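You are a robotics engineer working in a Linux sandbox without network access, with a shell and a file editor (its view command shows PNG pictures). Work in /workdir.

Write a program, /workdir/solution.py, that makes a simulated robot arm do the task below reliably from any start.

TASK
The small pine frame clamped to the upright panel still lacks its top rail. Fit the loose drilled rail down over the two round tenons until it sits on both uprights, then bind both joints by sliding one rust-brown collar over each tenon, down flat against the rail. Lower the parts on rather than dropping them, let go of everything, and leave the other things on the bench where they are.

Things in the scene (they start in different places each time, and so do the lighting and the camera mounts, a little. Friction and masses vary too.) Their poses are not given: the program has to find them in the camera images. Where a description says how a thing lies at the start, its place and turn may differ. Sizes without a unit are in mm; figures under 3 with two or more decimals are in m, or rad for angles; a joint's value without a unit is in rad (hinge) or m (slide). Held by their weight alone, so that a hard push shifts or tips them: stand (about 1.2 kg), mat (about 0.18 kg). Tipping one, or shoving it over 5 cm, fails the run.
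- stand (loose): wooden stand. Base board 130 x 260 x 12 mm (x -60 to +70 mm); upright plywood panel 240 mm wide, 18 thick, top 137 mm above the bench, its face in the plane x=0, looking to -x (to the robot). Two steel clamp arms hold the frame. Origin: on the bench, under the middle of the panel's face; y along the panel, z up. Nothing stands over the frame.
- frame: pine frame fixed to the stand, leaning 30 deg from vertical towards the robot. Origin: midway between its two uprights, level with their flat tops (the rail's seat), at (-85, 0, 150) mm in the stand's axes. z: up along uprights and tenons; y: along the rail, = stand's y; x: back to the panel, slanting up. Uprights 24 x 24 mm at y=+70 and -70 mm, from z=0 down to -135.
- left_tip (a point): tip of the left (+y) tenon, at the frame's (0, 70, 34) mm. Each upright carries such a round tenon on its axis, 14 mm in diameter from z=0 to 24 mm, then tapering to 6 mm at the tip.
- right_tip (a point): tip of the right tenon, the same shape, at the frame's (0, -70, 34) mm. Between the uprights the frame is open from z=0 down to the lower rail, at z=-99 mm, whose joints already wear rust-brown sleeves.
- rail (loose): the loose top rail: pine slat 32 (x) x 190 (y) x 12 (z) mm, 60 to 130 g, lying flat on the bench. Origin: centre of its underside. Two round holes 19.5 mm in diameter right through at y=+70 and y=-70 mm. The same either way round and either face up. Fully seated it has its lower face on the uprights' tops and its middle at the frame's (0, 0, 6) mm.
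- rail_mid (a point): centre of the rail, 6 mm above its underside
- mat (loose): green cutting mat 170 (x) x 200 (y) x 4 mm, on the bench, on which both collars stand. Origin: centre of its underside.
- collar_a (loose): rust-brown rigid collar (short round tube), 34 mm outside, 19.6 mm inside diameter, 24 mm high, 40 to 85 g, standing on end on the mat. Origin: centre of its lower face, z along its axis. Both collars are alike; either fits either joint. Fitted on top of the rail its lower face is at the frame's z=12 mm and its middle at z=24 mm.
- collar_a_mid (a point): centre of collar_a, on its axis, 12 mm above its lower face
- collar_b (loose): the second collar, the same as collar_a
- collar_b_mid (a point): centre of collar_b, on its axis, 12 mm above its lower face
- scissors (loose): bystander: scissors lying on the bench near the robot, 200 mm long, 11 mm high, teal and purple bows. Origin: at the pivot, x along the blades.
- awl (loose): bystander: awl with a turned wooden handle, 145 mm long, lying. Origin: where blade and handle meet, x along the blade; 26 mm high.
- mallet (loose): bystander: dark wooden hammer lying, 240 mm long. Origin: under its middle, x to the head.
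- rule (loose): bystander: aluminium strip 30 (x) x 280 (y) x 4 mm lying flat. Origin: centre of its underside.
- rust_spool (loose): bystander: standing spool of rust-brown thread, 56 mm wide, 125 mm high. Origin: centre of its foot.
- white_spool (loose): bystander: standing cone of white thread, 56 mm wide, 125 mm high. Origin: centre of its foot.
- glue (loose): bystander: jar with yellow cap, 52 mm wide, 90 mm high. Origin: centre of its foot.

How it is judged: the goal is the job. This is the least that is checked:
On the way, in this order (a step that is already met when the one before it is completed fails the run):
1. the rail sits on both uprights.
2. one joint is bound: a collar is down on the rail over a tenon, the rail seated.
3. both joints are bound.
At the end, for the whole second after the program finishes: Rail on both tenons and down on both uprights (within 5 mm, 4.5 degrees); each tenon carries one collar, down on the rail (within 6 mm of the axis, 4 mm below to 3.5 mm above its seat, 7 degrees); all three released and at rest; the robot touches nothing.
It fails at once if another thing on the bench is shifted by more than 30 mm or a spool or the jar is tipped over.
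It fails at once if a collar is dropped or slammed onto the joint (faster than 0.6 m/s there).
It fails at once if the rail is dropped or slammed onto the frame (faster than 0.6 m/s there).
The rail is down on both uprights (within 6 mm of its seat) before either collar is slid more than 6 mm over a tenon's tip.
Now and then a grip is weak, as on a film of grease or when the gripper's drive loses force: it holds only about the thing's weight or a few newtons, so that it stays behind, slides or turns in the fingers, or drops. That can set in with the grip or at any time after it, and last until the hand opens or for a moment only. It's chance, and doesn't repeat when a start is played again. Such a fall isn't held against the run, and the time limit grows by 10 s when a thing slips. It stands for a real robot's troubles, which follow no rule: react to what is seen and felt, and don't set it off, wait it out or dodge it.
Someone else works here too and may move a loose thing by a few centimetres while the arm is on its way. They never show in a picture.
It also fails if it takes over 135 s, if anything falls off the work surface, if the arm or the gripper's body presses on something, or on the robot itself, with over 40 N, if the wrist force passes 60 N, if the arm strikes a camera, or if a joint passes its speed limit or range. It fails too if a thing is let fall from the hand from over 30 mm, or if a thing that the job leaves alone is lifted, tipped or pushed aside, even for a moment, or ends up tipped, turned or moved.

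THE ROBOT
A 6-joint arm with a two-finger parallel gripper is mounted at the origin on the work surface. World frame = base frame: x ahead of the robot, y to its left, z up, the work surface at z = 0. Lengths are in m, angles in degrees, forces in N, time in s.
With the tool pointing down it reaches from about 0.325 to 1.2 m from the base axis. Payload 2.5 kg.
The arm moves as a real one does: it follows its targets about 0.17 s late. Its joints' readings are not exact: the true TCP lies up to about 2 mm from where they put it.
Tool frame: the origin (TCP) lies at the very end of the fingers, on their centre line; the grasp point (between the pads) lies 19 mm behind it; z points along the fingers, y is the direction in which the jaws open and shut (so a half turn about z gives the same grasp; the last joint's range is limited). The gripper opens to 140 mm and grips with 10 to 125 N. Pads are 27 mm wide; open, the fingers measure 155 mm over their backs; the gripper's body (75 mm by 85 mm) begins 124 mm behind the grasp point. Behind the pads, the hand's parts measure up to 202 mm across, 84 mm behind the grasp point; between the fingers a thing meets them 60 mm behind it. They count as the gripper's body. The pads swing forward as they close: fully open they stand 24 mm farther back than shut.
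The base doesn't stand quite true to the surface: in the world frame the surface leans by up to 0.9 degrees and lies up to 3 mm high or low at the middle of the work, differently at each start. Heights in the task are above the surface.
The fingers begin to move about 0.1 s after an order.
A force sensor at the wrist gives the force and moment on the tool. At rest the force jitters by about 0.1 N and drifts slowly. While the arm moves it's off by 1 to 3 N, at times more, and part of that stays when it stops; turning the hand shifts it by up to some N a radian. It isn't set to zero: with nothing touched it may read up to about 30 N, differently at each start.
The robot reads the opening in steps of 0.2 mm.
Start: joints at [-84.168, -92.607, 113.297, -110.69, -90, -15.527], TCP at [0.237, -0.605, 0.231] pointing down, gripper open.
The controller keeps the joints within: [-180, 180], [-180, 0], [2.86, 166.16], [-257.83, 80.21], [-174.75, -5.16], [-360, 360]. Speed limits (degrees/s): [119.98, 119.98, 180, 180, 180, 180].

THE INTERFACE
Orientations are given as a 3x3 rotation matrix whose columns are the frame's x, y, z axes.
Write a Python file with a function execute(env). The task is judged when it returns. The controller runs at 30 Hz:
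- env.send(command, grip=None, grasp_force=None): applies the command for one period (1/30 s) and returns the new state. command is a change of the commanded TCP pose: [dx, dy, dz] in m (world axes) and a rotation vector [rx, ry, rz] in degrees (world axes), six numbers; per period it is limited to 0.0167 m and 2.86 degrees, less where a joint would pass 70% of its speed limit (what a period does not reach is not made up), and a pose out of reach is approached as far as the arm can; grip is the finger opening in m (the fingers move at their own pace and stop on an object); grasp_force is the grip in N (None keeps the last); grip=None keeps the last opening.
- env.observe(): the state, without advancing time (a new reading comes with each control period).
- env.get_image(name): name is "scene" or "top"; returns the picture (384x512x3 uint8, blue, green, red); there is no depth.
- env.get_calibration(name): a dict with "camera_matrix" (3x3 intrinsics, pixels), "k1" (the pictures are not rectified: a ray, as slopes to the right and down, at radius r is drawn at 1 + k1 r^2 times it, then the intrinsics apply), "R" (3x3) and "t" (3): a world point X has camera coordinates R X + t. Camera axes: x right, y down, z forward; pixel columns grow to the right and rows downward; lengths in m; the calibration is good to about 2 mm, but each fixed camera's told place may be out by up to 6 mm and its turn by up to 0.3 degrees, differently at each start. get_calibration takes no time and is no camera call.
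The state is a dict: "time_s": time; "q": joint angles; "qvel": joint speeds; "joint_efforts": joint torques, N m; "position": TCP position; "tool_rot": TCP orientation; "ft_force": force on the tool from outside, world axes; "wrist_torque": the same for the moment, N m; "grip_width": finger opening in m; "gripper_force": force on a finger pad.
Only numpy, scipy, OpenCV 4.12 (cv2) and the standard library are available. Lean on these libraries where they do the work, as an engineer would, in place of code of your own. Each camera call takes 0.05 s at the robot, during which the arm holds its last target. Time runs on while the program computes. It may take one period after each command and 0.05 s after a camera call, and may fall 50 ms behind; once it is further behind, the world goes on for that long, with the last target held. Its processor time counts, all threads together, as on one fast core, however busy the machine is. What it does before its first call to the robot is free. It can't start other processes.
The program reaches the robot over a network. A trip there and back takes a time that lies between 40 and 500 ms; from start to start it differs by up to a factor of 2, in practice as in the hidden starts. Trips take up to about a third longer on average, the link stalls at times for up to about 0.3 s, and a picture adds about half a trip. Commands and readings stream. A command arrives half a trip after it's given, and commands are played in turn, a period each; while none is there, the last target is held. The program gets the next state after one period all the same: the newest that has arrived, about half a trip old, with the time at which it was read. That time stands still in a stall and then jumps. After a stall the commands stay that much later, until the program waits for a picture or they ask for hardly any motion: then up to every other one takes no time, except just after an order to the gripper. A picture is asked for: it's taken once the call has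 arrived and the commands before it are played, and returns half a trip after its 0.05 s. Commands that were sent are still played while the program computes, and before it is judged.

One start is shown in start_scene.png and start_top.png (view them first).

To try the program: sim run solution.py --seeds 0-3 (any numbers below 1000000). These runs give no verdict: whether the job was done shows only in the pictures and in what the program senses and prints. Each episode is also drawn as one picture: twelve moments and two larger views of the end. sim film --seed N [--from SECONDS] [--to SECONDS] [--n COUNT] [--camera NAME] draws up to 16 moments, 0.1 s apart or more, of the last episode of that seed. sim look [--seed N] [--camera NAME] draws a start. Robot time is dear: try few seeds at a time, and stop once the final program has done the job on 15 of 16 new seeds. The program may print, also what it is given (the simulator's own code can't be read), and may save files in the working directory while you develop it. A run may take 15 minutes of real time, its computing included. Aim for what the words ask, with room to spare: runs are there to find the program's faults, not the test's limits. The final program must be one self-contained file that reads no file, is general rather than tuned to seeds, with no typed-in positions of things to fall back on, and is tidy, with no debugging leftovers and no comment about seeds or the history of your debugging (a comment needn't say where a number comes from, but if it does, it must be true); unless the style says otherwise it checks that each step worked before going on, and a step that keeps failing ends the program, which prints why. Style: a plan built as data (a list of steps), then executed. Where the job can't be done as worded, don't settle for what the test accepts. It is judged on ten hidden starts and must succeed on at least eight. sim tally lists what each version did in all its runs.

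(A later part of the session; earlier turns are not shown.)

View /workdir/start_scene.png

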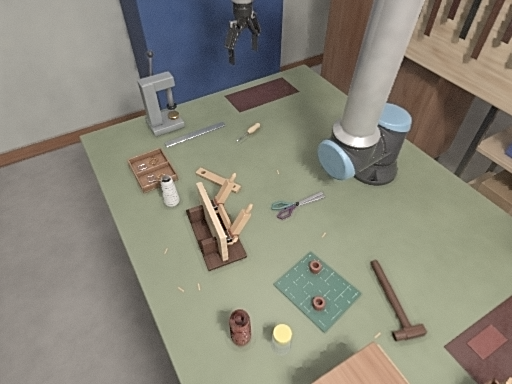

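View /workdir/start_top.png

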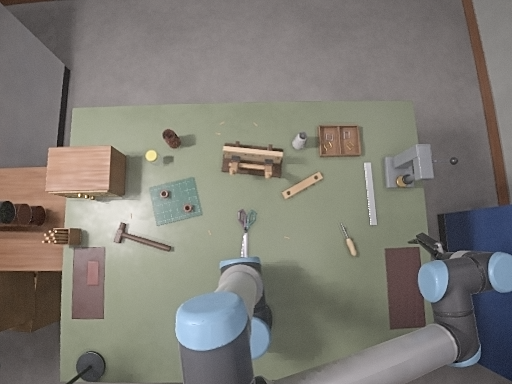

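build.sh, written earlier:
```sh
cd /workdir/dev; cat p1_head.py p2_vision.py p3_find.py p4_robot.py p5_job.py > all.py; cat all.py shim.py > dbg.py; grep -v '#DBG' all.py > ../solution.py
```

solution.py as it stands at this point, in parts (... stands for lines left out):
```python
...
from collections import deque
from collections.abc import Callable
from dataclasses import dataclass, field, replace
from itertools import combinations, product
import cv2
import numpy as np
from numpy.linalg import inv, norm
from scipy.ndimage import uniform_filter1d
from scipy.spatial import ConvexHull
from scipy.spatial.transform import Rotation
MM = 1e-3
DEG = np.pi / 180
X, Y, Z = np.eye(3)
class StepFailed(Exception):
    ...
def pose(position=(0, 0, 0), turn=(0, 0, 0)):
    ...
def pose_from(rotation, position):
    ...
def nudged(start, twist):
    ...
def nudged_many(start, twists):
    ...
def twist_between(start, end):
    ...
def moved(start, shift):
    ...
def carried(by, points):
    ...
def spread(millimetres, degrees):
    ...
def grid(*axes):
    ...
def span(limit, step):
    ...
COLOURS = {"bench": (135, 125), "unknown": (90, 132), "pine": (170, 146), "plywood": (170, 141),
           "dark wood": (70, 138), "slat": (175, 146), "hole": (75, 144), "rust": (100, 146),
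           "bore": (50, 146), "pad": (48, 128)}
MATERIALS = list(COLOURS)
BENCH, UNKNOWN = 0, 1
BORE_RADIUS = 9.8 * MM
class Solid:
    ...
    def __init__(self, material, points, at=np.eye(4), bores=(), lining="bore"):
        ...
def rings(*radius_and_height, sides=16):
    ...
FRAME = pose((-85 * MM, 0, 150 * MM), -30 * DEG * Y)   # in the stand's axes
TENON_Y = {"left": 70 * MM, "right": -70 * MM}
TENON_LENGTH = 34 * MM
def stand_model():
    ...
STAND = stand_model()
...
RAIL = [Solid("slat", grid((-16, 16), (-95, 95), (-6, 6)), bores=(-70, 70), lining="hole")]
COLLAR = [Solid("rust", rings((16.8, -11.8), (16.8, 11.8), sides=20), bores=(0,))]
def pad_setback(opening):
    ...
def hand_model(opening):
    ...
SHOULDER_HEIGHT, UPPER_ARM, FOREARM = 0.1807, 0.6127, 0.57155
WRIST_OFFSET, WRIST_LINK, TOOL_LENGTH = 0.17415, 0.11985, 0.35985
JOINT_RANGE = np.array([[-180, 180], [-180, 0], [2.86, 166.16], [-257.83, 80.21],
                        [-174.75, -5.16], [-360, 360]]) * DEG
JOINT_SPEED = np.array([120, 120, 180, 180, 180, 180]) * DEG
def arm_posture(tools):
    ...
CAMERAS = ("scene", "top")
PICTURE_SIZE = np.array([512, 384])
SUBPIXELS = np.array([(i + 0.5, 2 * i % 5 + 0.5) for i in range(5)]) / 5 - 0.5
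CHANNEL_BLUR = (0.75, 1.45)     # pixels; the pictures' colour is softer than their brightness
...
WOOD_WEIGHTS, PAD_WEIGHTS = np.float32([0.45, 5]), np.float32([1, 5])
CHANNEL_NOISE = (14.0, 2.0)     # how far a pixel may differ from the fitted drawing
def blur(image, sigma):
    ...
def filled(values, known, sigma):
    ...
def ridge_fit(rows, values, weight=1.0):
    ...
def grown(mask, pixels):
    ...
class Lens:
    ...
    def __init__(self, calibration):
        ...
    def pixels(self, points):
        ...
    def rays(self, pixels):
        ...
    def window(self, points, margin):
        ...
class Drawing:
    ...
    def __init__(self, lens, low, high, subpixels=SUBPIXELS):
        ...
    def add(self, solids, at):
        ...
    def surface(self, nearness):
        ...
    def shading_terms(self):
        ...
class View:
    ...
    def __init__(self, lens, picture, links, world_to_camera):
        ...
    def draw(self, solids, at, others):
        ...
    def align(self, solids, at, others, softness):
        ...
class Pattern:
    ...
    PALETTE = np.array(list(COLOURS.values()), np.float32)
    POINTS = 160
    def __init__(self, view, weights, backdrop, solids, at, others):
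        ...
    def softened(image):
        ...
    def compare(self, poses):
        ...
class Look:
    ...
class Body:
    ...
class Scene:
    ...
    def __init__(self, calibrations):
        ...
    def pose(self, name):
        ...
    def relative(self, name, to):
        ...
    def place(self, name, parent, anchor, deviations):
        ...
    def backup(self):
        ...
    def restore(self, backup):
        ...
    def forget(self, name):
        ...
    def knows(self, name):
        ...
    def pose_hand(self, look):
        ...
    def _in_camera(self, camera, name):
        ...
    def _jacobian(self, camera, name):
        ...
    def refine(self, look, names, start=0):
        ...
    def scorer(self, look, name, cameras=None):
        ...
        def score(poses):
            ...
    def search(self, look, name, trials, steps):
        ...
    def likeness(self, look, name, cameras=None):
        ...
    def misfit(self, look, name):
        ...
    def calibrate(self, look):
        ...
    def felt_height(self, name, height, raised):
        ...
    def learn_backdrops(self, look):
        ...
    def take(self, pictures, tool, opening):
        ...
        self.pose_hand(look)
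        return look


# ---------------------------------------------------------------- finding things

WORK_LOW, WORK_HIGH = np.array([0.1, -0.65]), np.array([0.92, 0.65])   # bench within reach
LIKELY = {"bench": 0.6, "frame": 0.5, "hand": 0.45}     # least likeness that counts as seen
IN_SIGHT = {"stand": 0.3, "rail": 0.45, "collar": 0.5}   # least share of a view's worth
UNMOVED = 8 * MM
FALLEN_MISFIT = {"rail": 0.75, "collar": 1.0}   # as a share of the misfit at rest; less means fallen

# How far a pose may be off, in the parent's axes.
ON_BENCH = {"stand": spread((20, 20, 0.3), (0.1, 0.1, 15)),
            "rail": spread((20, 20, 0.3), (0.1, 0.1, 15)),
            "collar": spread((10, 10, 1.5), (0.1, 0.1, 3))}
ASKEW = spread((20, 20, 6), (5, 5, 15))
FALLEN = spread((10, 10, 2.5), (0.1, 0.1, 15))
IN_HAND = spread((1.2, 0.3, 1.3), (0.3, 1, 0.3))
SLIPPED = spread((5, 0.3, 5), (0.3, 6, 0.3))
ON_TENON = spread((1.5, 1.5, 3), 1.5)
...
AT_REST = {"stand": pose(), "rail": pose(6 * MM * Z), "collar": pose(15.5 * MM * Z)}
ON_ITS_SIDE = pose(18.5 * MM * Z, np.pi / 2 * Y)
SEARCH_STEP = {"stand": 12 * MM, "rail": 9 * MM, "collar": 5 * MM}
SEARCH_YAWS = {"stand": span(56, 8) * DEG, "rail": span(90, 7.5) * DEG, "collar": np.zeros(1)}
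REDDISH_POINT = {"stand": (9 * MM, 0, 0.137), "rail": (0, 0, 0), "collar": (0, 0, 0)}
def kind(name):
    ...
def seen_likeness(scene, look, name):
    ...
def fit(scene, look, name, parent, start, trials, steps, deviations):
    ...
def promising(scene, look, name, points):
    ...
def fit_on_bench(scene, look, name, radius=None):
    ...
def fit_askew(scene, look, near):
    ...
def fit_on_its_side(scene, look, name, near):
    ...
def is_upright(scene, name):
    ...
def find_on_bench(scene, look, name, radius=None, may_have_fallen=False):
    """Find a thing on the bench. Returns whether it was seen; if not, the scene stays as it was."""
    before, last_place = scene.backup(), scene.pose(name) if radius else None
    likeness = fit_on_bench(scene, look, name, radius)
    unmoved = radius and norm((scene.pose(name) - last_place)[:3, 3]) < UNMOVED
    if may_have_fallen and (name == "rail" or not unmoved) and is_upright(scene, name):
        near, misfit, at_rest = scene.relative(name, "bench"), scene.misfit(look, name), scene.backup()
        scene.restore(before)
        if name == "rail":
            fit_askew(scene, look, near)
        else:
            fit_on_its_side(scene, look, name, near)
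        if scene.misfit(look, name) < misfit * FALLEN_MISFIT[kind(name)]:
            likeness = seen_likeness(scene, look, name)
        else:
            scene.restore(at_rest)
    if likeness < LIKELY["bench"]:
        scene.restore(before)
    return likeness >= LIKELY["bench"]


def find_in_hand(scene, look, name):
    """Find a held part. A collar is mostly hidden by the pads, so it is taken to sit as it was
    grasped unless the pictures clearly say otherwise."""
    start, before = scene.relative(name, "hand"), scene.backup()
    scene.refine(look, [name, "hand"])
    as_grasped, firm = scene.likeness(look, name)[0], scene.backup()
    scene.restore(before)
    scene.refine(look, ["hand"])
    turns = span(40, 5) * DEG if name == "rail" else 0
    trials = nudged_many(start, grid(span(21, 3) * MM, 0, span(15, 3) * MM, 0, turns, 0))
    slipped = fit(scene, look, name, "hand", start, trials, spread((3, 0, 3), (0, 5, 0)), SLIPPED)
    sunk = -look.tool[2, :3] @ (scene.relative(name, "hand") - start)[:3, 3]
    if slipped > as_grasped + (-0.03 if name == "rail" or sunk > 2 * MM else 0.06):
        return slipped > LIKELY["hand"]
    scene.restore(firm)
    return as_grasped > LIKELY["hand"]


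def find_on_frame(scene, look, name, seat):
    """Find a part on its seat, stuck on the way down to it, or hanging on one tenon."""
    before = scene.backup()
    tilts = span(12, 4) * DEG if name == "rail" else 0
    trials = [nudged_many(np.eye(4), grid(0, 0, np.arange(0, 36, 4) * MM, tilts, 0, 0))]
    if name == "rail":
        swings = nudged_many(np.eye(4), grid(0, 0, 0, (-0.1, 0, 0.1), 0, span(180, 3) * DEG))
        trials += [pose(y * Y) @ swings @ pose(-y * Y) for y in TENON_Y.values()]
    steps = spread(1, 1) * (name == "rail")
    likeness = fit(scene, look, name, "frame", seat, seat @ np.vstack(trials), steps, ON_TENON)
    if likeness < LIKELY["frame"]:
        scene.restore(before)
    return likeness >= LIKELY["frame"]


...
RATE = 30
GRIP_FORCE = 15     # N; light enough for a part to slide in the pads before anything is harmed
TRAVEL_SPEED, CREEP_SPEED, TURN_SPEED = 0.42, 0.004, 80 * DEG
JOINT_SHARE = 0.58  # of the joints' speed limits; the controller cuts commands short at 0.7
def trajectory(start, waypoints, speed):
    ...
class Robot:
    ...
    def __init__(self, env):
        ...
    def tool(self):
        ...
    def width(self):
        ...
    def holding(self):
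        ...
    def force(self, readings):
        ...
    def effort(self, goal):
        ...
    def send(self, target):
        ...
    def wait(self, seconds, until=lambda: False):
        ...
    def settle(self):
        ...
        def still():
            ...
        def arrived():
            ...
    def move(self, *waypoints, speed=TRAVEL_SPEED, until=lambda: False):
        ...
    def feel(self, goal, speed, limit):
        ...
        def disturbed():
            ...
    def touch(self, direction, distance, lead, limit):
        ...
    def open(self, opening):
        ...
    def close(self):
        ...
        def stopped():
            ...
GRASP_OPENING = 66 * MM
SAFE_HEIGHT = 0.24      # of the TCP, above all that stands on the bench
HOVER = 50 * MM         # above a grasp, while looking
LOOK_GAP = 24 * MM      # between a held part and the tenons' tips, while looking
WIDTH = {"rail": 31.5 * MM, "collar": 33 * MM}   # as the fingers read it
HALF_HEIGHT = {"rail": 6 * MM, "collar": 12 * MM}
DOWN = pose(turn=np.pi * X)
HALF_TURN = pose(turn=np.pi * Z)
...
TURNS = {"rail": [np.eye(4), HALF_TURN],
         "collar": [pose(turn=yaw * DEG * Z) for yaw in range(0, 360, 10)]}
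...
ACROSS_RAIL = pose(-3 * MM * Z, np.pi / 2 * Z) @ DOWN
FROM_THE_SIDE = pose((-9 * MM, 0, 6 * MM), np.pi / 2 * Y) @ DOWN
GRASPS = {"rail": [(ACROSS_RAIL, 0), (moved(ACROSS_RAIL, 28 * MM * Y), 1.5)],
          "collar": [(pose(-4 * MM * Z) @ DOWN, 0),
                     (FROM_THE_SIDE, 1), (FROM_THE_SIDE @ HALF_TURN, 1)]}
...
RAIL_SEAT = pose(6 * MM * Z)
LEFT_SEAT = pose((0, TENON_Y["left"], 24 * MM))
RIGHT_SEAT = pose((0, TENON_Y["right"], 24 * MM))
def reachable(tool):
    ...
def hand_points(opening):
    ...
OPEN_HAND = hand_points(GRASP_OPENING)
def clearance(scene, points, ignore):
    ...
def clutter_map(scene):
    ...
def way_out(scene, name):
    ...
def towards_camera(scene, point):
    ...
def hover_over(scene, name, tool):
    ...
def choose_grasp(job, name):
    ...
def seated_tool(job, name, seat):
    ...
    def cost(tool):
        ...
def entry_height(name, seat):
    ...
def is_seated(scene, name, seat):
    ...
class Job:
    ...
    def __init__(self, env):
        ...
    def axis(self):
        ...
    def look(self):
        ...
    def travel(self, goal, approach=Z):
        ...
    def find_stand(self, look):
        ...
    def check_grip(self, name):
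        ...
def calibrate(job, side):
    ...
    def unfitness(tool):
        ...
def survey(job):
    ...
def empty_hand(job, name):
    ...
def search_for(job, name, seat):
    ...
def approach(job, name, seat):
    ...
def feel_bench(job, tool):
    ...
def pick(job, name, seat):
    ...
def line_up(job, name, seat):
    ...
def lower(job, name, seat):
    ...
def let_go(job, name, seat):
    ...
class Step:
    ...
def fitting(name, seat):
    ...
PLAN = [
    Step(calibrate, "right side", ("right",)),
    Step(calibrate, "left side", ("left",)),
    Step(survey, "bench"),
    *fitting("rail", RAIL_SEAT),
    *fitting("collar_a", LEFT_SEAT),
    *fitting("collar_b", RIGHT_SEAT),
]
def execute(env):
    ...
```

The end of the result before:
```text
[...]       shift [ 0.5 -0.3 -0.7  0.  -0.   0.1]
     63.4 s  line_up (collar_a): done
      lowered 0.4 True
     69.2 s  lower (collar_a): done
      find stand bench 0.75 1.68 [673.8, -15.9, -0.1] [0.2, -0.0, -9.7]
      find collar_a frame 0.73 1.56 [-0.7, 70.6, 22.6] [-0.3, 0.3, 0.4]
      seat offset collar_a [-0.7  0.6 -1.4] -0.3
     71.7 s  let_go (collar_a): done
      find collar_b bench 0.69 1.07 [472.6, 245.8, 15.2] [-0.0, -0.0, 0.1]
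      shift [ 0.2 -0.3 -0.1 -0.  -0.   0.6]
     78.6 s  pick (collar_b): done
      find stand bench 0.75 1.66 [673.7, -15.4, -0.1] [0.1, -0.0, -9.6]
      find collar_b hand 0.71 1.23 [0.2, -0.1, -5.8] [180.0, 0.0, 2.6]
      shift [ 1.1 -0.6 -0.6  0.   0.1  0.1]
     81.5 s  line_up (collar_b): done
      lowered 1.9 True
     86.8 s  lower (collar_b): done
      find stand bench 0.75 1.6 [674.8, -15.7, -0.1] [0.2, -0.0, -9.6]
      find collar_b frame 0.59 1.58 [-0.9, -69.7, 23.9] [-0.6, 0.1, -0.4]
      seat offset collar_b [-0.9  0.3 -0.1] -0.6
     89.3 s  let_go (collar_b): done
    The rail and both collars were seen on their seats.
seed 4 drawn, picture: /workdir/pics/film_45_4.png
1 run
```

```bash
cd /workdir; python3 - <<'E'
exec(open('/workdir/dev/ed.py').read())
edit('p3_find.py','''LIKELY = {"bench": 0.6, "frame": 0.5, "hand": 0.45}     # least likeness that counts as seen''','''# Least likeness that counts as seeing a thing: in full view, and among the frame or the pads.
LIKELY, LIKELY_IF_SCREENED = 0.6, 0.42''','''    if likeness < LIKELY["bench"]:
        scene.restore(before)
    return likeness >= LIKELY["bench"]''','''    if likeness < LIKELY:
        scene.restore(before)
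    return likeness >= LIKELY''','slipped > LIKELY["hand"]','slipped > LIKELY_IF_SCREENED','as_grasped > LIKELY["hand"]','as_grasped > LIKELY_IF_SCREENED',
'''    if likeness < LIKELY["frame"]:
        scene.restore(before)
    return likeness >= LIKELY["frame"]''','''    seen = likeness >= (LIKELY if name == "rail" else LIKELY_IF_SCREENED)
    if not seen:
        scene.restore(before)
    return seen''')
E
sh dev/build.sh; wc solution.py; awk 'length>100{print FILENAME": "FNR": "length}' solution.py | tr '\n' ' '; sed -n '1,560p' solution.py
```

```bash
cd /workdir; sed -n '561,900p' solution.py
```

```bash
cd /workdir; sed -n '901,1400p' solution.py
```

```text
 1401  7688 64422 solution.py
solution.py: 350: 102 solution.py: 409: 103 solution.py: 647: 103 solution.py: 660: 101 solution.py: 734: 102 solution.py: 735: 103 solution.py: 763: 103 solution.py: 895: 105 solution.py: 1038: 103 solution.py: 1055: 102 solution.py: 1147: 102 solution.py: 1194: 102 solution.py: 1230: 111 solution.py: 1292: 101 """Fit the top rail of a leaning pine frame and bind both joints with collars.

Things are found by comparing drawings of their models with the two camera pictures. One
Kalman filter holds their poses, the lean of the bench and the errors of the cameras, which
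are measured on the robot's own finger pads. The job is the list PLAN at the end of the file.
Lengths are in m and angles in rad unless marked otherwise. Poses are 4x4 matrices.
"""
from collections import deque
from collections.abc import Callable
from dataclasses import dataclass, field, replace
from itertools import combinations, product

import cv2
import numpy as np
from numpy.linalg import inv, norm
from scipy.ndimage import uniform_filter1d
from scipy.spatial import ConvexHull
from scipy.spatial.transform import Rotation

MM = 1e-3
DEG = np.pi / 180
X, Y, Z = np.eye(3)


class StepFailed(Exception):
    """A step did not have the effect it should have had."""


# ---------------------------------------------------------------- poses

def pose(position=(0, 0, 0), turn=(0, 0, 0)):
    """Pose from a position and a rotation vector."""
    result = np.eye(4)
    result[:3, :3] = cv2.Rodrigues(np.array(turn, float))[0]
    result[:3, 3] = position
    return result


def pose_from(rotation, position):
    result = np.eye(4)
    result[:3, :3], result[:3, 3] = rotation, position
    return result


def nudged(start, twist):
    """`start` shifted by twist[:3] and turned about its origin by twist[3:], in outer axes."""
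    return pose_from(pose(turn=twist[3:])[:3, :3] @ start[:3, :3], start[:3, 3] + twist[:3])


def nudged_many(start, twists):
    result = np.tile(start, (len(twists), 1, 1))
    result[:, :3, :3] = Rotation.from_rotvec(twists[:, 3:]).as_matrix() @ start[:3, :3]
    result[:, :3, 3] += twists[:, :3]
    return result


def twist_between(start, end):
    turn = Rotation.from_matrix(end[:3, :3] @ start[:3, :3].T).as_rotvec()
    return np.r_[end[:3, 3] - start[:3, 3], turn]


def moved(start, shift):
    return pose(shift) @ start


def carried(by, points):
    return points @ by[:3, :3].T + by[:3, 3]


def spread(millimetres, degrees):
    """Six standard deviations of a pose."""
    return np.r_[np.broadcast_to(millimetres, 3) * MM, np.broadcast_to(degrees, 3) * DEG]


def grid(*axes):
    """All combinations of the given values, one per row."""
    return np.stack(np.meshgrid(*axes, indexing="ij"), -1).reshape(-1, len(axes)).astype(float)


def span(limit, step):
    return np.arange(-int(limit / step), int(limit / step) + 1) * step


# ---------------------------------------------------------------- models

# Rough brightness and redness (Y and Cr) of each material; only the coarse search uses them.
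COLOURS = {"bench": (135, 125), "unknown": (90, 132), "pine": (170, 146), "plywood": (170, 141),
           "dark wood": (70, 138), "slat": (175, 146), "hole": (75, 144), "rust": (100, 146),
           "bore": (50, 146), "pad": (48, 128)}
MATERIALS = list(COLOURS)
BENCH, UNKNOWN = 0, 1
BORE_RADIUS = 9.8 * MM


class Solid:
    """Convex hull of some points (in mm), perhaps drilled along z at the given y."""

    def __init__(self, material, points, at=np.eye(4), bores=(), lining="bore"):
        self.material, self.lining = MATERIALS.index(material), MATERIALS.index(lining)
        self.points = carried(at, np.array(points) * MM)
        self.planes = np.unique(ConvexHull(self.points).equations.round(6), axis=0)
        self.bores = [np.array([0, y * MM]) for y in bores]


def rings(*radius_and_height, sides=16):
    angles = np.arange(sides) * 2 * np.pi / sides
    return [(r * np.cos(a), r * np.sin(a), z) for r, z in radius_and_height for a in angles]


FRAME = pose((-85 * MM, 0, 150 * MM), -30 * DEG * Y)   # in the stand's axes
TENON_Y = {"left": 70 * MM, "right": -70 * MM}
TENON_LENGTH = 34 * MM


def stand_model():
    solids = [Solid("dark wood", grid((-60, 70), (-130, 130), (0, 12))),
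              Solid("plywood", grid((0, 18), (-120, 120), (12, 137))),
              Solid("unknown", grid((-14, 14), (-98, 98), (-122, -90)), FRAME)]
    for y in TENON_Y.values():
        joint = FRAME @ pose(y * Y)
        solids += [Solid("pine", grid((-12, 12), (-12, 12), (-135, 0)), joint),
                   Solid("pine", rings((7, 0), (7, 24), (3, 34), sides=12), joint),
                   Solid("unknown", grid((-36, 0), (-19, 19), (45, 72)), pose(y * Y)),
                   Solid("unknown", grid((18, 68), (-16, 10) if y > 0 else (-10, 16), (12, 76)),
                         pose(y * Y))]
    return solids


STAND = stand_model()
# The origins of the rail and of a collar are at their centres.
RAIL = [Solid("slat", grid((-16, 16), (-95, 95), (-6, 6)), bores=(-70, 70), lining="hole")]
COLLAR = [Solid("rust", rings((16.8, -11.8), (16.8, 11.8), sides=20), bores=(0,))]


def pad_setback(opening):
    """How far behind the TCP the pads end: they swing on 100 mm links, 24 mm in all."""
    return 0.1 * (1 - np.sqrt(1 - (opening / 0.2 - 0.049) ** 2))


def hand_model(opening):
    """The two pads, as slim as they look in the pictures, and, as shapes that merely hide
    things, their links and the body."""
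    gap, back = opening / 2 / MM, pad_setback(opening) / MM
    solids = [Solid("unknown", rings((38, -145), (47, -240), (47, -290), sides=10))]
    for side in (1, -1):
        outline = [(gap - 1, -60 - back), (gap + 14, -56 - back), (gap + 36, -72 - back),
                   (68 + 0.4 * gap, -160), (62, -195), (8, -150)]
        solids += [Solid("pad", grid((-12.6, 12.6), side * (gap + np.array([0.7, 6.8])),
                                     (-65 - back, -0.7 - back))),
                   Solid("pad", grid((-7, 7), side * (gap + np.array([6, 11])),
                                     (-65 - back, -33 - back))),
                   Solid("unknown", [(x, side * y, z) for x in (-19, 19) for y, z in outline])]
    return solids


# ---------------------------------------------------------------- kinematics

SHOULDER_HEIGHT, UPPER_ARM, FOREARM = 0.1807, 0.6127, 0.57155
WRIST_OFFSET, WRIST_LINK, TOOL_LENGTH = 0.17415, 0.11985, 0.35985
JOINT_RANGE = np.array([[-180, 180], [-180, 0], [2.86, 166.16], [-257.83, 80.21],
                        [-174.75, -5.16], [-360, 360]]) * DEG
JOINT_SPEED = np.array([120, 120, 180, 180, 180, 180]) * DEG


def arm_posture(tools):
    """Joint angles for a stack of tool poses (NaN if out of reach), and the arm's links
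    as (one end, other end, radius)."""
    tool_x, tool_z, tcp = tools[:, :3, 0], tools[:, :3, 2], tools[:, :3, 3]
    wrist = tcp - TOOL_LENGTH * tool_z
    with np.errstate(invalid="ignore"):
        q1 = (np.arctan2(wrist[:, 1], wrist[:, 0])
              - np.arcsin(WRIST_OFFSET / norm(wrist[:, :2], axis=1)))
        ahead = np.c_[np.cos(q1), np.sin(q1), 0 * q1]
        left = np.cross(Z, ahead)
        link = np.cross(tool_z, left)
        link /= norm(link, axis=1, keepdims=True)
        corner = wrist - WRIST_LINK * link
        reach, rise = np.vecdot(corner, ahead), corner[:, 2] - SHOULDER_HEIGHT
        q3 = np.arccos((reach ** 2 + rise ** 2 - UPPER_ARM ** 2 - FOREARM ** 2)
                       / (2 * UPPER_ARM * FOREARM))
    q2 = -np.arctan2(rise, reach) - np.arctan2(FOREARM * np.sin(q3),
                                               UPPER_ARM + FOREARM * np.cos(q3))
    q4 = -np.pi / 2 - np.arctan2(link[:, 2], np.vecdot(link, ahead)) - q2 - q3
    q5 = -np.arccos(np.vecdot(tool_z, left))
    q6 = np.arctan2(-np.vecdot(tools[:, :3, 1], link), np.vecdot(tool_x, link))
    shoulder = SHOULDER_HEIGHT * Z + 0 * left
    elbow = shoulder + UPPER_ARM * (np.cos(q2)[:, None] * ahead - np.sin(q2)[:, None] * Z)
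    forearm_end = corner - (WRIST_OFFSET - 0.039) * left
    links = [(tcp - 0.3 * tool_z, wrist - 0.04 * tool_z, 0.048),
             (wrist, corner - 0.06 * link, 0.052),
             (corner, forearm_end - 0.06 * left, 0.06),
             (forearm_end, elbow + 0.039 * left, 0.055),
             (elbow - 0.03 * left, elbow + 0.25 * left, 0.075),
             (elbow + 0.176 * left, shoulder + 0.176 * left, 0.065),
             (shoulder - 0.07 * left, shoulder + 0.25 * left, 0.09),
             (0 * shoulder, shoulder, 0.095)]
    return np.c_[q1, q2, q3, q4, q5, q6], links


# ---------------------------------------------------------------- pictures

CAMERAS = ("scene", "top")
PICTURE_SIZE = np.array([512, 384])
SUBPIXELS = np.array([(i + 0.5, 2 * i % 5 + 0.5) for i in range(5)]) / 5 - 0.5
CHANNEL_BLUR = (0.75, 1.45)     # pixels; the pictures' colour is softer than their brightness
# Weights of the channels in the coarse search. Redness is proof against shadows, but the pads
# are grey.
WOOD_WEIGHTS, PAD_WEIGHTS = np.float32([0.45, 5]), np.float32([1, 5])
CHANNEL_NOISE = (14.0, 2.0)     # how far a pixel may differ from the fitted drawing


def blur(image, sigma):
    return cv2.GaussianBlur(image, (0, 0), sigma).reshape(image.shape)


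def filled(values, known, sigma):
    """`values` continued smoothly outwards from the pixels that are `known`."""
    known = known.astype(np.float32)[..., None]
    sums = np.dstack([values * known, known]).astype(np.float32)
    sums = blur(sums, sigma) + 1e-3 * blur(sums, 3 * sigma)
    return sums[..., :-1] / (sums[..., -1:] + 1e-12)


def ridge_fit(rows, values, weight=1.0):
    """Weighted least squares that tolerates dependent columns."""
    weighted = rows.T.astype(float) * weight
    return np.linalg.solve(weighted @ rows + 1e-2 * np.eye(rows.shape[1]), weighted @ values)


def grown(mask, pixels):
    disc = cv2.getStructuringElement(cv2.MORPH_ELLIPSE, (2 * pixels + 1,) * 2)
    return cv2.dilate(mask.astype(np.uint8), disc) > 0


class Lens:
    """Maps between camera coordinates and pixels."""

    def __init__(self, calibration):
        matrix, self.k1 = np.array(calibration["camera_matrix"]), float(calibration["k1"])
        self.focal, self.centre = np.diag(matrix)[:2], matrix[:2, 2]

    def pixels(self, points):
        u, v = points[..., 0] / points[..., 2], points[..., 1] / points[..., 2]
        stretch = 1 + self.k1 * (u * u + v * v)
        return np.stack([u * stretch, v * stretch], -1) * self.focal + self.centre

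    def rays(self, pixels):
        drawn = slopes = ((pixels - self.centre) / self.focal).astype(np.float32)
        for _ in range(3):
            slopes = drawn / (1 + self.k1 * (slopes[..., :1] ** 2 + slopes[..., 1:] ** 2))
        return np.concatenate([slopes, np.ones_like(slopes[..., :1])], -1)

    def window(self, points, margin):
        """Corners of the part of the picture that holds the points."""
        pixels = self.pixels(points)
        return (np.clip(np.floor(pixels.min(0) - margin), 0, PICTURE_SIZE).astype(int),
                np.clip(np.ceil(pixels.max(0) + margin + 1), 0, PICTURE_SIZE).astype(int))


class Drawing:
    """Ray-cast drawing of solids in a window of a picture, with several rays per pixel."""

    def __init__(self, lens, low, high, subpixels=SUBPIXELS):
        self.lens, self.low, self.high = lens, low, high
        self.window = np.s_[low[1]:high[1], low[0]:high[0]]
        self.rays = lens.rays(np.mgrid[self.window].transpose(1, 2, 0)[:, :, None, ::-1]
                              + subpixels)
        self.nearness = np.zeros(self.rays.shape[:3], np.float32)   # 1 / depth
        self.material = np.zeros(self.rays.shape[:3], int)
        self.normal = np.zeros_like(self.rays)

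    def add(self, solids, at):
        """Draw solids at a pose in camera axes. Returns how near they are along each ray."""
        own = np.zeros_like(self.nearness)
        eye = inv(at)[:3, 3]
        for solid in solids:
            low, high = self.lens.window(carried(at, solid.points), 1)
            low, high = np.maximum(low, self.low) - self.low, np.minimum(high, self.high) - self.low
            if (high <= low).any():
                continue
            part = np.s_[low[1]:high[1], low[0]:high[0]]
            rays = self.rays[part].reshape(-1, 3) @ at[:3, :3].astype(np.float32)
            normals = solid.planes[:, :3]
            distance = normals @ eye + solid.planes[:, 3]
            front = distance > 0
            nearness = (-normals / distance[:, None]).astype(np.float32) @ rays.T
            enter = nearness[front].min(0)
            hit = np.flatnonzero(enter > np.maximum(nearness[~front].max(0), 0))
            normal = normals[front][nearness[:, hit][front].argmin(0)]
            material = np.full(len(hit), solid.material)
            for bore in solid.bores:
                radial = (eye + rays[hit] / enter[hit, None])[:, :2] - bore
                inside = norm(radial, axis=1) < BORE_RADIUS
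                material[inside] = solid.lining
                normal[inside] = np.pad(radial[inside] / BORE_RADIUS, ((0, 0), (0, 1)))
            index = np.unravel_index(hit, own[part].shape)
            own[part][index] = np.maximum(own[part][index], enter[hit])
            seen = enter[hit] > self.nearness[part][index]
            index = tuple(i[seen] for i in index)
            self.nearness[part][index] = enter[hit][seen]
            self.material[part][index] = material[seen]
            self.normal[part][index] = normal[seen] @ at[:3, :3].T
        return own

    def surface(self, nearness):
        """For each pixel, a point in camera axes as deep as the closest drawn pixels."""
        nearest = nearness.max(2)
        smooth = filled(nearest[..., None], nearest > 0, 1.0)
        return self.rays.mean(2) / np.maximum(smooth, 0.1)

    def shading_terms(self):
        """Per pixel: the share of each material, and that share times the surface normal."""
        terms = []
        for material in np.unique(self.material[self.material > UNKNOWN]):
            share = (self.material == material) / np.float32(self.material.shape[2])
            terms += [share.sum(2), (share[:, :, None, :] @ self.normal)[:, :, 0]]
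        return np.dstack(terms).astype(np.float32)


class View:
    """One picture as brightness and redness, and the pixels that the arm covers in it."""

    def __init__(self, lens, picture, links, world_to_camera):
        self.lens = lens
        self.image = cv2.cvtColor(picture, cv2.COLOR_BGR2YCrCb)[..., :2].astype(np.float32)
        self.image[..., 0] = blur(self.image[..., 0].copy(), 0.65)
        self.soft = blur(self.image, 0.8)
        arm = np.zeros(picture.shape[:2], np.uint8)
        for one, other, radius in links:
            centres = carried(world_to_camera, np.linspace(one[0], other[0], 12))
            for centre in centres[norm(centres[:, :2], axis=1) < 1.2 * centres[:, 2]]:
                size = lens.focal[0] * radius * norm(centre) / centre[2] ** 2
                cv2.circle(arm, lens.pixels(centre).astype(int), int(size) + 3, 1, -1)
        self.arm = arm > 0

    def draw(self, solids, at, others):
        """Drawing of a window round the solids with the other things in it, and the solids'
        own nearness along each ray. None if they are outside the picture."""
        low, high = self.lens.window(carried(at, np.vstack([s.points for s in solids])), 7)
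        if (high - low).min() < 10:
            return None, None
        drawing = Drawing(self.lens, low, high)
        for other in others:
            drawing.add(*other)
        return drawing, drawing.add(solids, at)

    def align(self, solids, at, others, softness):
        """Normal equations (6x6, 6) for the twist, in camera axes, that brings the drawing
        of the solids onto the picture, and the pixels' errors in brightness. The colours are
        fitted along the way. `softness` (pixels) blurs the comparison, so that it reaches further."""
        hessian, gradient, errors = np.zeros((6, 6)), np.zeros(6), [[], []]
        drawing, own = self.draw(solids, at, others)
        if drawing is None:
            return hessian, gradient, errors[0]
        known = drawing.material != UNKNOWN
        shown = ((own >= drawing.nearness) & (own > 0) & known).any(2)
        hidden = ((own < drawing.nearness) & (own > 0)).any(2)
        clear = ~grown(~known.all(2) | self.arm[drawing.window], 1)
        use = clear & grown(shown, 2) & ~grown(hidden, 1)
        if (use & shown).sum() < 15:
            return hessian, gradient, errors[0]
        points = drawing.surface(own)[use]
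        zoom = self.lens.focal[0] / points[:, 2:]
        flows = []
        for axis in (0, 1):
            shift = zoom * (np.eye(3)[axis] - points[:, axis:axis + 1] / points[:, 2:] * Z)
            flows.append(np.c_[shift, np.cross(points - at[:3, 3], shift)])
        terms = drawing.shading_terms()
        empty = (drawing.material <= UNKNOWN).mean(2, dtype=np.float32)
        for channel, (sigma, noise) in enumerate(zip(CHANNEL_BLUR, CHANNEL_NOISE)):
            seen = self.image[drawing.window][..., channel]
            basis, share = blur(terms, sigma), blur(empty, sigma)
            behind = filled(seen[..., None], clear & (share > 0.95), 1.3)[..., 0]
            rest = seen - share * behind
            painted = basis @ ridge_fit(basis[clear], rest[clear])
            slopes = np.gradient(painted) + behind * np.array(np.gradient(share))
            layers = np.dstack([rest - painted, *slopes, basis]) / noise
            if softness:
                layers = blur(layers * clear[..., None], softness)
            error, down, right = layers[use][:, :3].T
            change = -(right[:, None] * flows[0] + down[:, None] * flows[1])
            weight = 1 / (1 + (error / (1 + 2 * softness)) ** 2)
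            # Only that part of a change counts which other colours could not make as well.
            tints = layers[use][:, 3:] * noise
            change -= tints @ ridge_fit(tints, change, weight)
            weighted = change.T * weight / (2 * sigma) ** 2
            hessian += weighted @ change
            gradient += weighted @ error
            errors[channel] = error
        return hessian, gradient, errors[0]


class Pattern:
    """Points on and round a thing, with the colours expected there, to rate trial poses."""
    PALETTE = np.array(list(COLOURS.values()), np.float32)
    POINTS = 160

    def __init__(self, view, weights, backdrop, solids, at, others):
        self.lens, self.weights = view.lens, weights
        self.points = np.zeros((0, 3), np.float32)
        drawing, own = view.draw(solids, at, ())
        if drawing is None or not (drawing.material > UNKNOWN).any():
            return
        known = drawing.material > UNKNOWN
        use = grown(known.any(2), 3) & ~grown((drawing.material == UNKNOWN).any(2), 2)
        pick = tuple(np.random.default_rng(0).permutation(np.argwhere(use))[:self.POINTS].T)
        self.points = carried(inv(at), drawing.surface(own)[pick]).astype(np.float32)
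        self.share = self.softened(np.dstack([known.mean(2)] * 2))[pick]
        self.colours = self.softened((self.PALETTE[drawing.material] * known[..., None]).mean(2))[pick]

        # What the picture would show without the thing, and how near that is.
        self.cover = view.arm * np.float32(10)
        backdrop = backdrop.copy()
        for other_solids, other_at in others:
            points = carried(other_at, np.vstack([s.points for s in other_solids]))
            low, high = self.lens.window(points, 3)
            if (high <= low).any():
                continue
            other = Drawing(self.lens, low, high, np.zeros((1, 2)))
            nearness, material = other.add(other_solids, other_at)[..., 0], other.material[..., 0]
            nearer = nearness > self.cover[other.window]
            self.cover[other.window][nearer] = np.where(material == UNKNOWN, 10, nearness)[nearer]
            share = self.softened(np.dstack([nearer] * 2))
            backdrop[other.window] *= 1 - share
            backdrop[other.window] += self.softened(self.PALETTE[material] * nearer[..., None])
        self.layers = np.dstack([view.soft, backdrop])

    @staticmethod
    def softened(image):
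        return np.dstack([blur(image[..., c].astype(np.float32), sigma + 0.3)
                          for c, sigma in enumerate(CHANNEL_BLUR)])

    def compare(self, poses):
        """For poses in camera axes: how alike (up to 1) the changes from the backdrop are that
        are seen and that the thing would make, and the share of the points in sight."""
        if not len(self.points):
            return np.zeros((2, len(poses)))
        poses = poses.astype(np.float32)
        points = self.points @ poses[:, :3, :3].transpose(0, 2, 1) + poses[:, None, :3, 3]
        pixels = self.lens.pixels(points).astype(np.float32)
        cover = cv2.remap(self.cover, pixels, None, cv2.INTER_NEAREST, borderValue=10)
        visible = (cover * points[..., 2] < 1).astype(np.float32)[:, None]
        count = visible.sum(2) + 1e-3
        layers = cv2.remap(self.layers, pixels, None, cv2.INTER_LINEAR)
        seen = (layers[..., :2] - layers[..., 2:]) * self.weights
        wanted = (self.colours - self.share * layers[..., 2:]) * self.weights
        seen -= visible @ seen / count[..., None]
        wanted -= visible @ wanted / count[..., None]
        agreement = (visible @ (2 * seen * wanted)).sum((1, 2))
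        energy = (visible @ (seen ** 2 + wanted ** 2)).sum((1, 2)) + 100 * count[:, 0]
        return agreement / energy, count[:, 0] / len(self.points)


@dataclass
class Look:
    """Pictures taken with the arm at rest."""
    tool: np.ndarray
    opening: float
    views: dict


# ---------------------------------------------------------------- estimate of the scene

@dataclass
class Body:
    solids: list = field(default_factory=list)
    parent: str = None
    anchor: np.ndarray = None   # pose in the parent, but for the filter's twist; None if not known


class Scene:
    """Poses of cameras, bench, hand and things: a twist each, in one iterated Kalman filter."""

    def __init__(self, calibrations):
        self.bodies = {name: Body() for name in (*CAMERAS, "bench", "frame", "hand")}
        self.bodies.update(stand=Body(STAND), rail=Body(RAIL),
                           collar_a=Body(COLLAR), collar_b=Body(COLLAR))
        self.slot = {name: slice(6 * i, 6 * i + 6) for i, name in enumerate(self.bodies)}
        self.mean = np.zeros(6 * len(self.bodies))
        self.covariance = np.eye(len(self.mean))
        self.lenses = {name: Lens(told) for name, told in calibrations.items()}
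        plain = np.full((*PICTURE_SIZE[::-1], 2), COLOURS["bench"], np.float32)
        self.backdrops = {name: plain for name in CAMERAS}
        for name, told in calibrations.items():
            self.place(name, None, inv(pose_from(told["R"], told["t"])), spread(4, 0.2))
        self.place("bench", None, np.eye(4), spread((0.01, 0.01, 5), (0.5, 0.5, 0.001)))
        self.place("frame", "stand", FRAME, spread(0.01, 0.001))

    def pose(self, name):
        if name is None:
            return np.eye(4)
        body = self.bodies[name]
        return self.pose(body.parent) @ nudged(body.anchor, self.mean[self.slot[name]])

    def relative(self, name, to):
        return inv(self.pose(to)) @ self.pose(name)

    def place(self, name, parent, anchor, deviations):
        """Forget where a body was and put it at `anchor` in `parent`."""
        body, slot = self.bodies[name], self.slot[name]
        body.parent, body.anchor = parent, anchor
        self.mean[slot] = self.covariance[slot] = self.covariance[:, slot] = 0
        self.covariance[slot, slot] = np.diag(deviations ** 2)

    def backup(self):
        return (self.mean.copy(), self.covariance.copy(),
                {name: replace(body) for name, body in self.bodies.items()})

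    def restore(self, backup):
        mean, covariance, bodies = backup
        self.mean, self.covariance = mean.copy(), covariance.copy()
        self.bodies = {name: replace(body) for name, body in bodies.items()}

    def forget(self, name):
        self.bodies[name].anchor = None

    def knows(self, name):
        return self.bodies[name].anchor is not None

    def pose_hand(self, look):
        self.bodies["hand"].solids = hand_model(look.opening)
        self.place("hand", None, look.tool, spread(0.9, 0.1))

    def _in_camera(self, camera, name):
        """A body's solids and pose in camera axes, and the same for all the others."""
        others = [(body.solids, self.relative(other, camera)) for other, body in self.bodies.items()
                  if body.solids and other != name and self.knows(other)]
        return self.bodies[name].solids, self.relative(name, camera), others

    def _jacobian(self, camera, name):
        """How a body's pose in a camera's axes (None: the world's) changes with the twists."""
        jacobian = np.zeros((6, len(self.mean)))
        to_camera = inv(self.pose(camera))[:3, :3]
        centre = self.pose(name)[:3, 3]
        chain = [(camera, -1)] if camera else []
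        while name:
            chain.append((name, 1))
            name = self.bodies[name].parent
        for link, sign in chain:
            axes = sign * to_camera @ self.pose(self.bodies[link].parent)[:3, :3]
            lever = to_camera @ (centre - self.pose(link)[:3, 3])
            jacobian[:, self.slot[link]] = np.block([[axes, np.cross(axes.T, lever).T],
                                                     [0 * axes, axes]])
        return jacobian

    def refine(self, look, names, start=0):
        """Update the filter by fitting the named bodies to the pictures."""
        prior_mean, prior = self.mean.copy(), inv(self.covariance)
        self.mean += start
        for softness in (1.2, 1.2, 0.6, 0, 0, 0, 0, 0):
            information, pull = prior.copy(), prior @ (prior_mean - self.mean)
            jacobians = []
            for (camera, view), name in product(look.views.items(), names):
                hessian, gradient, _ = view.align(*self._in_camera(camera, name), softness)
                jacobian = self._jacobian(camera, name)
                # No drawing is exact, least of all in its size, which tells the distance.
                along_ray = np.r_[self.relative(name, camera)[:3, 3], 0, 0, 0] * 0.02
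                doubt = np.diag(spread(0.7, 0.3) ** 2) + np.outer(along_ray, along_ray)
                gain = jacobian.T @ inv(np.eye(6) + hessian @ doubt)
                information += gain @ hessian @ jacobian
```

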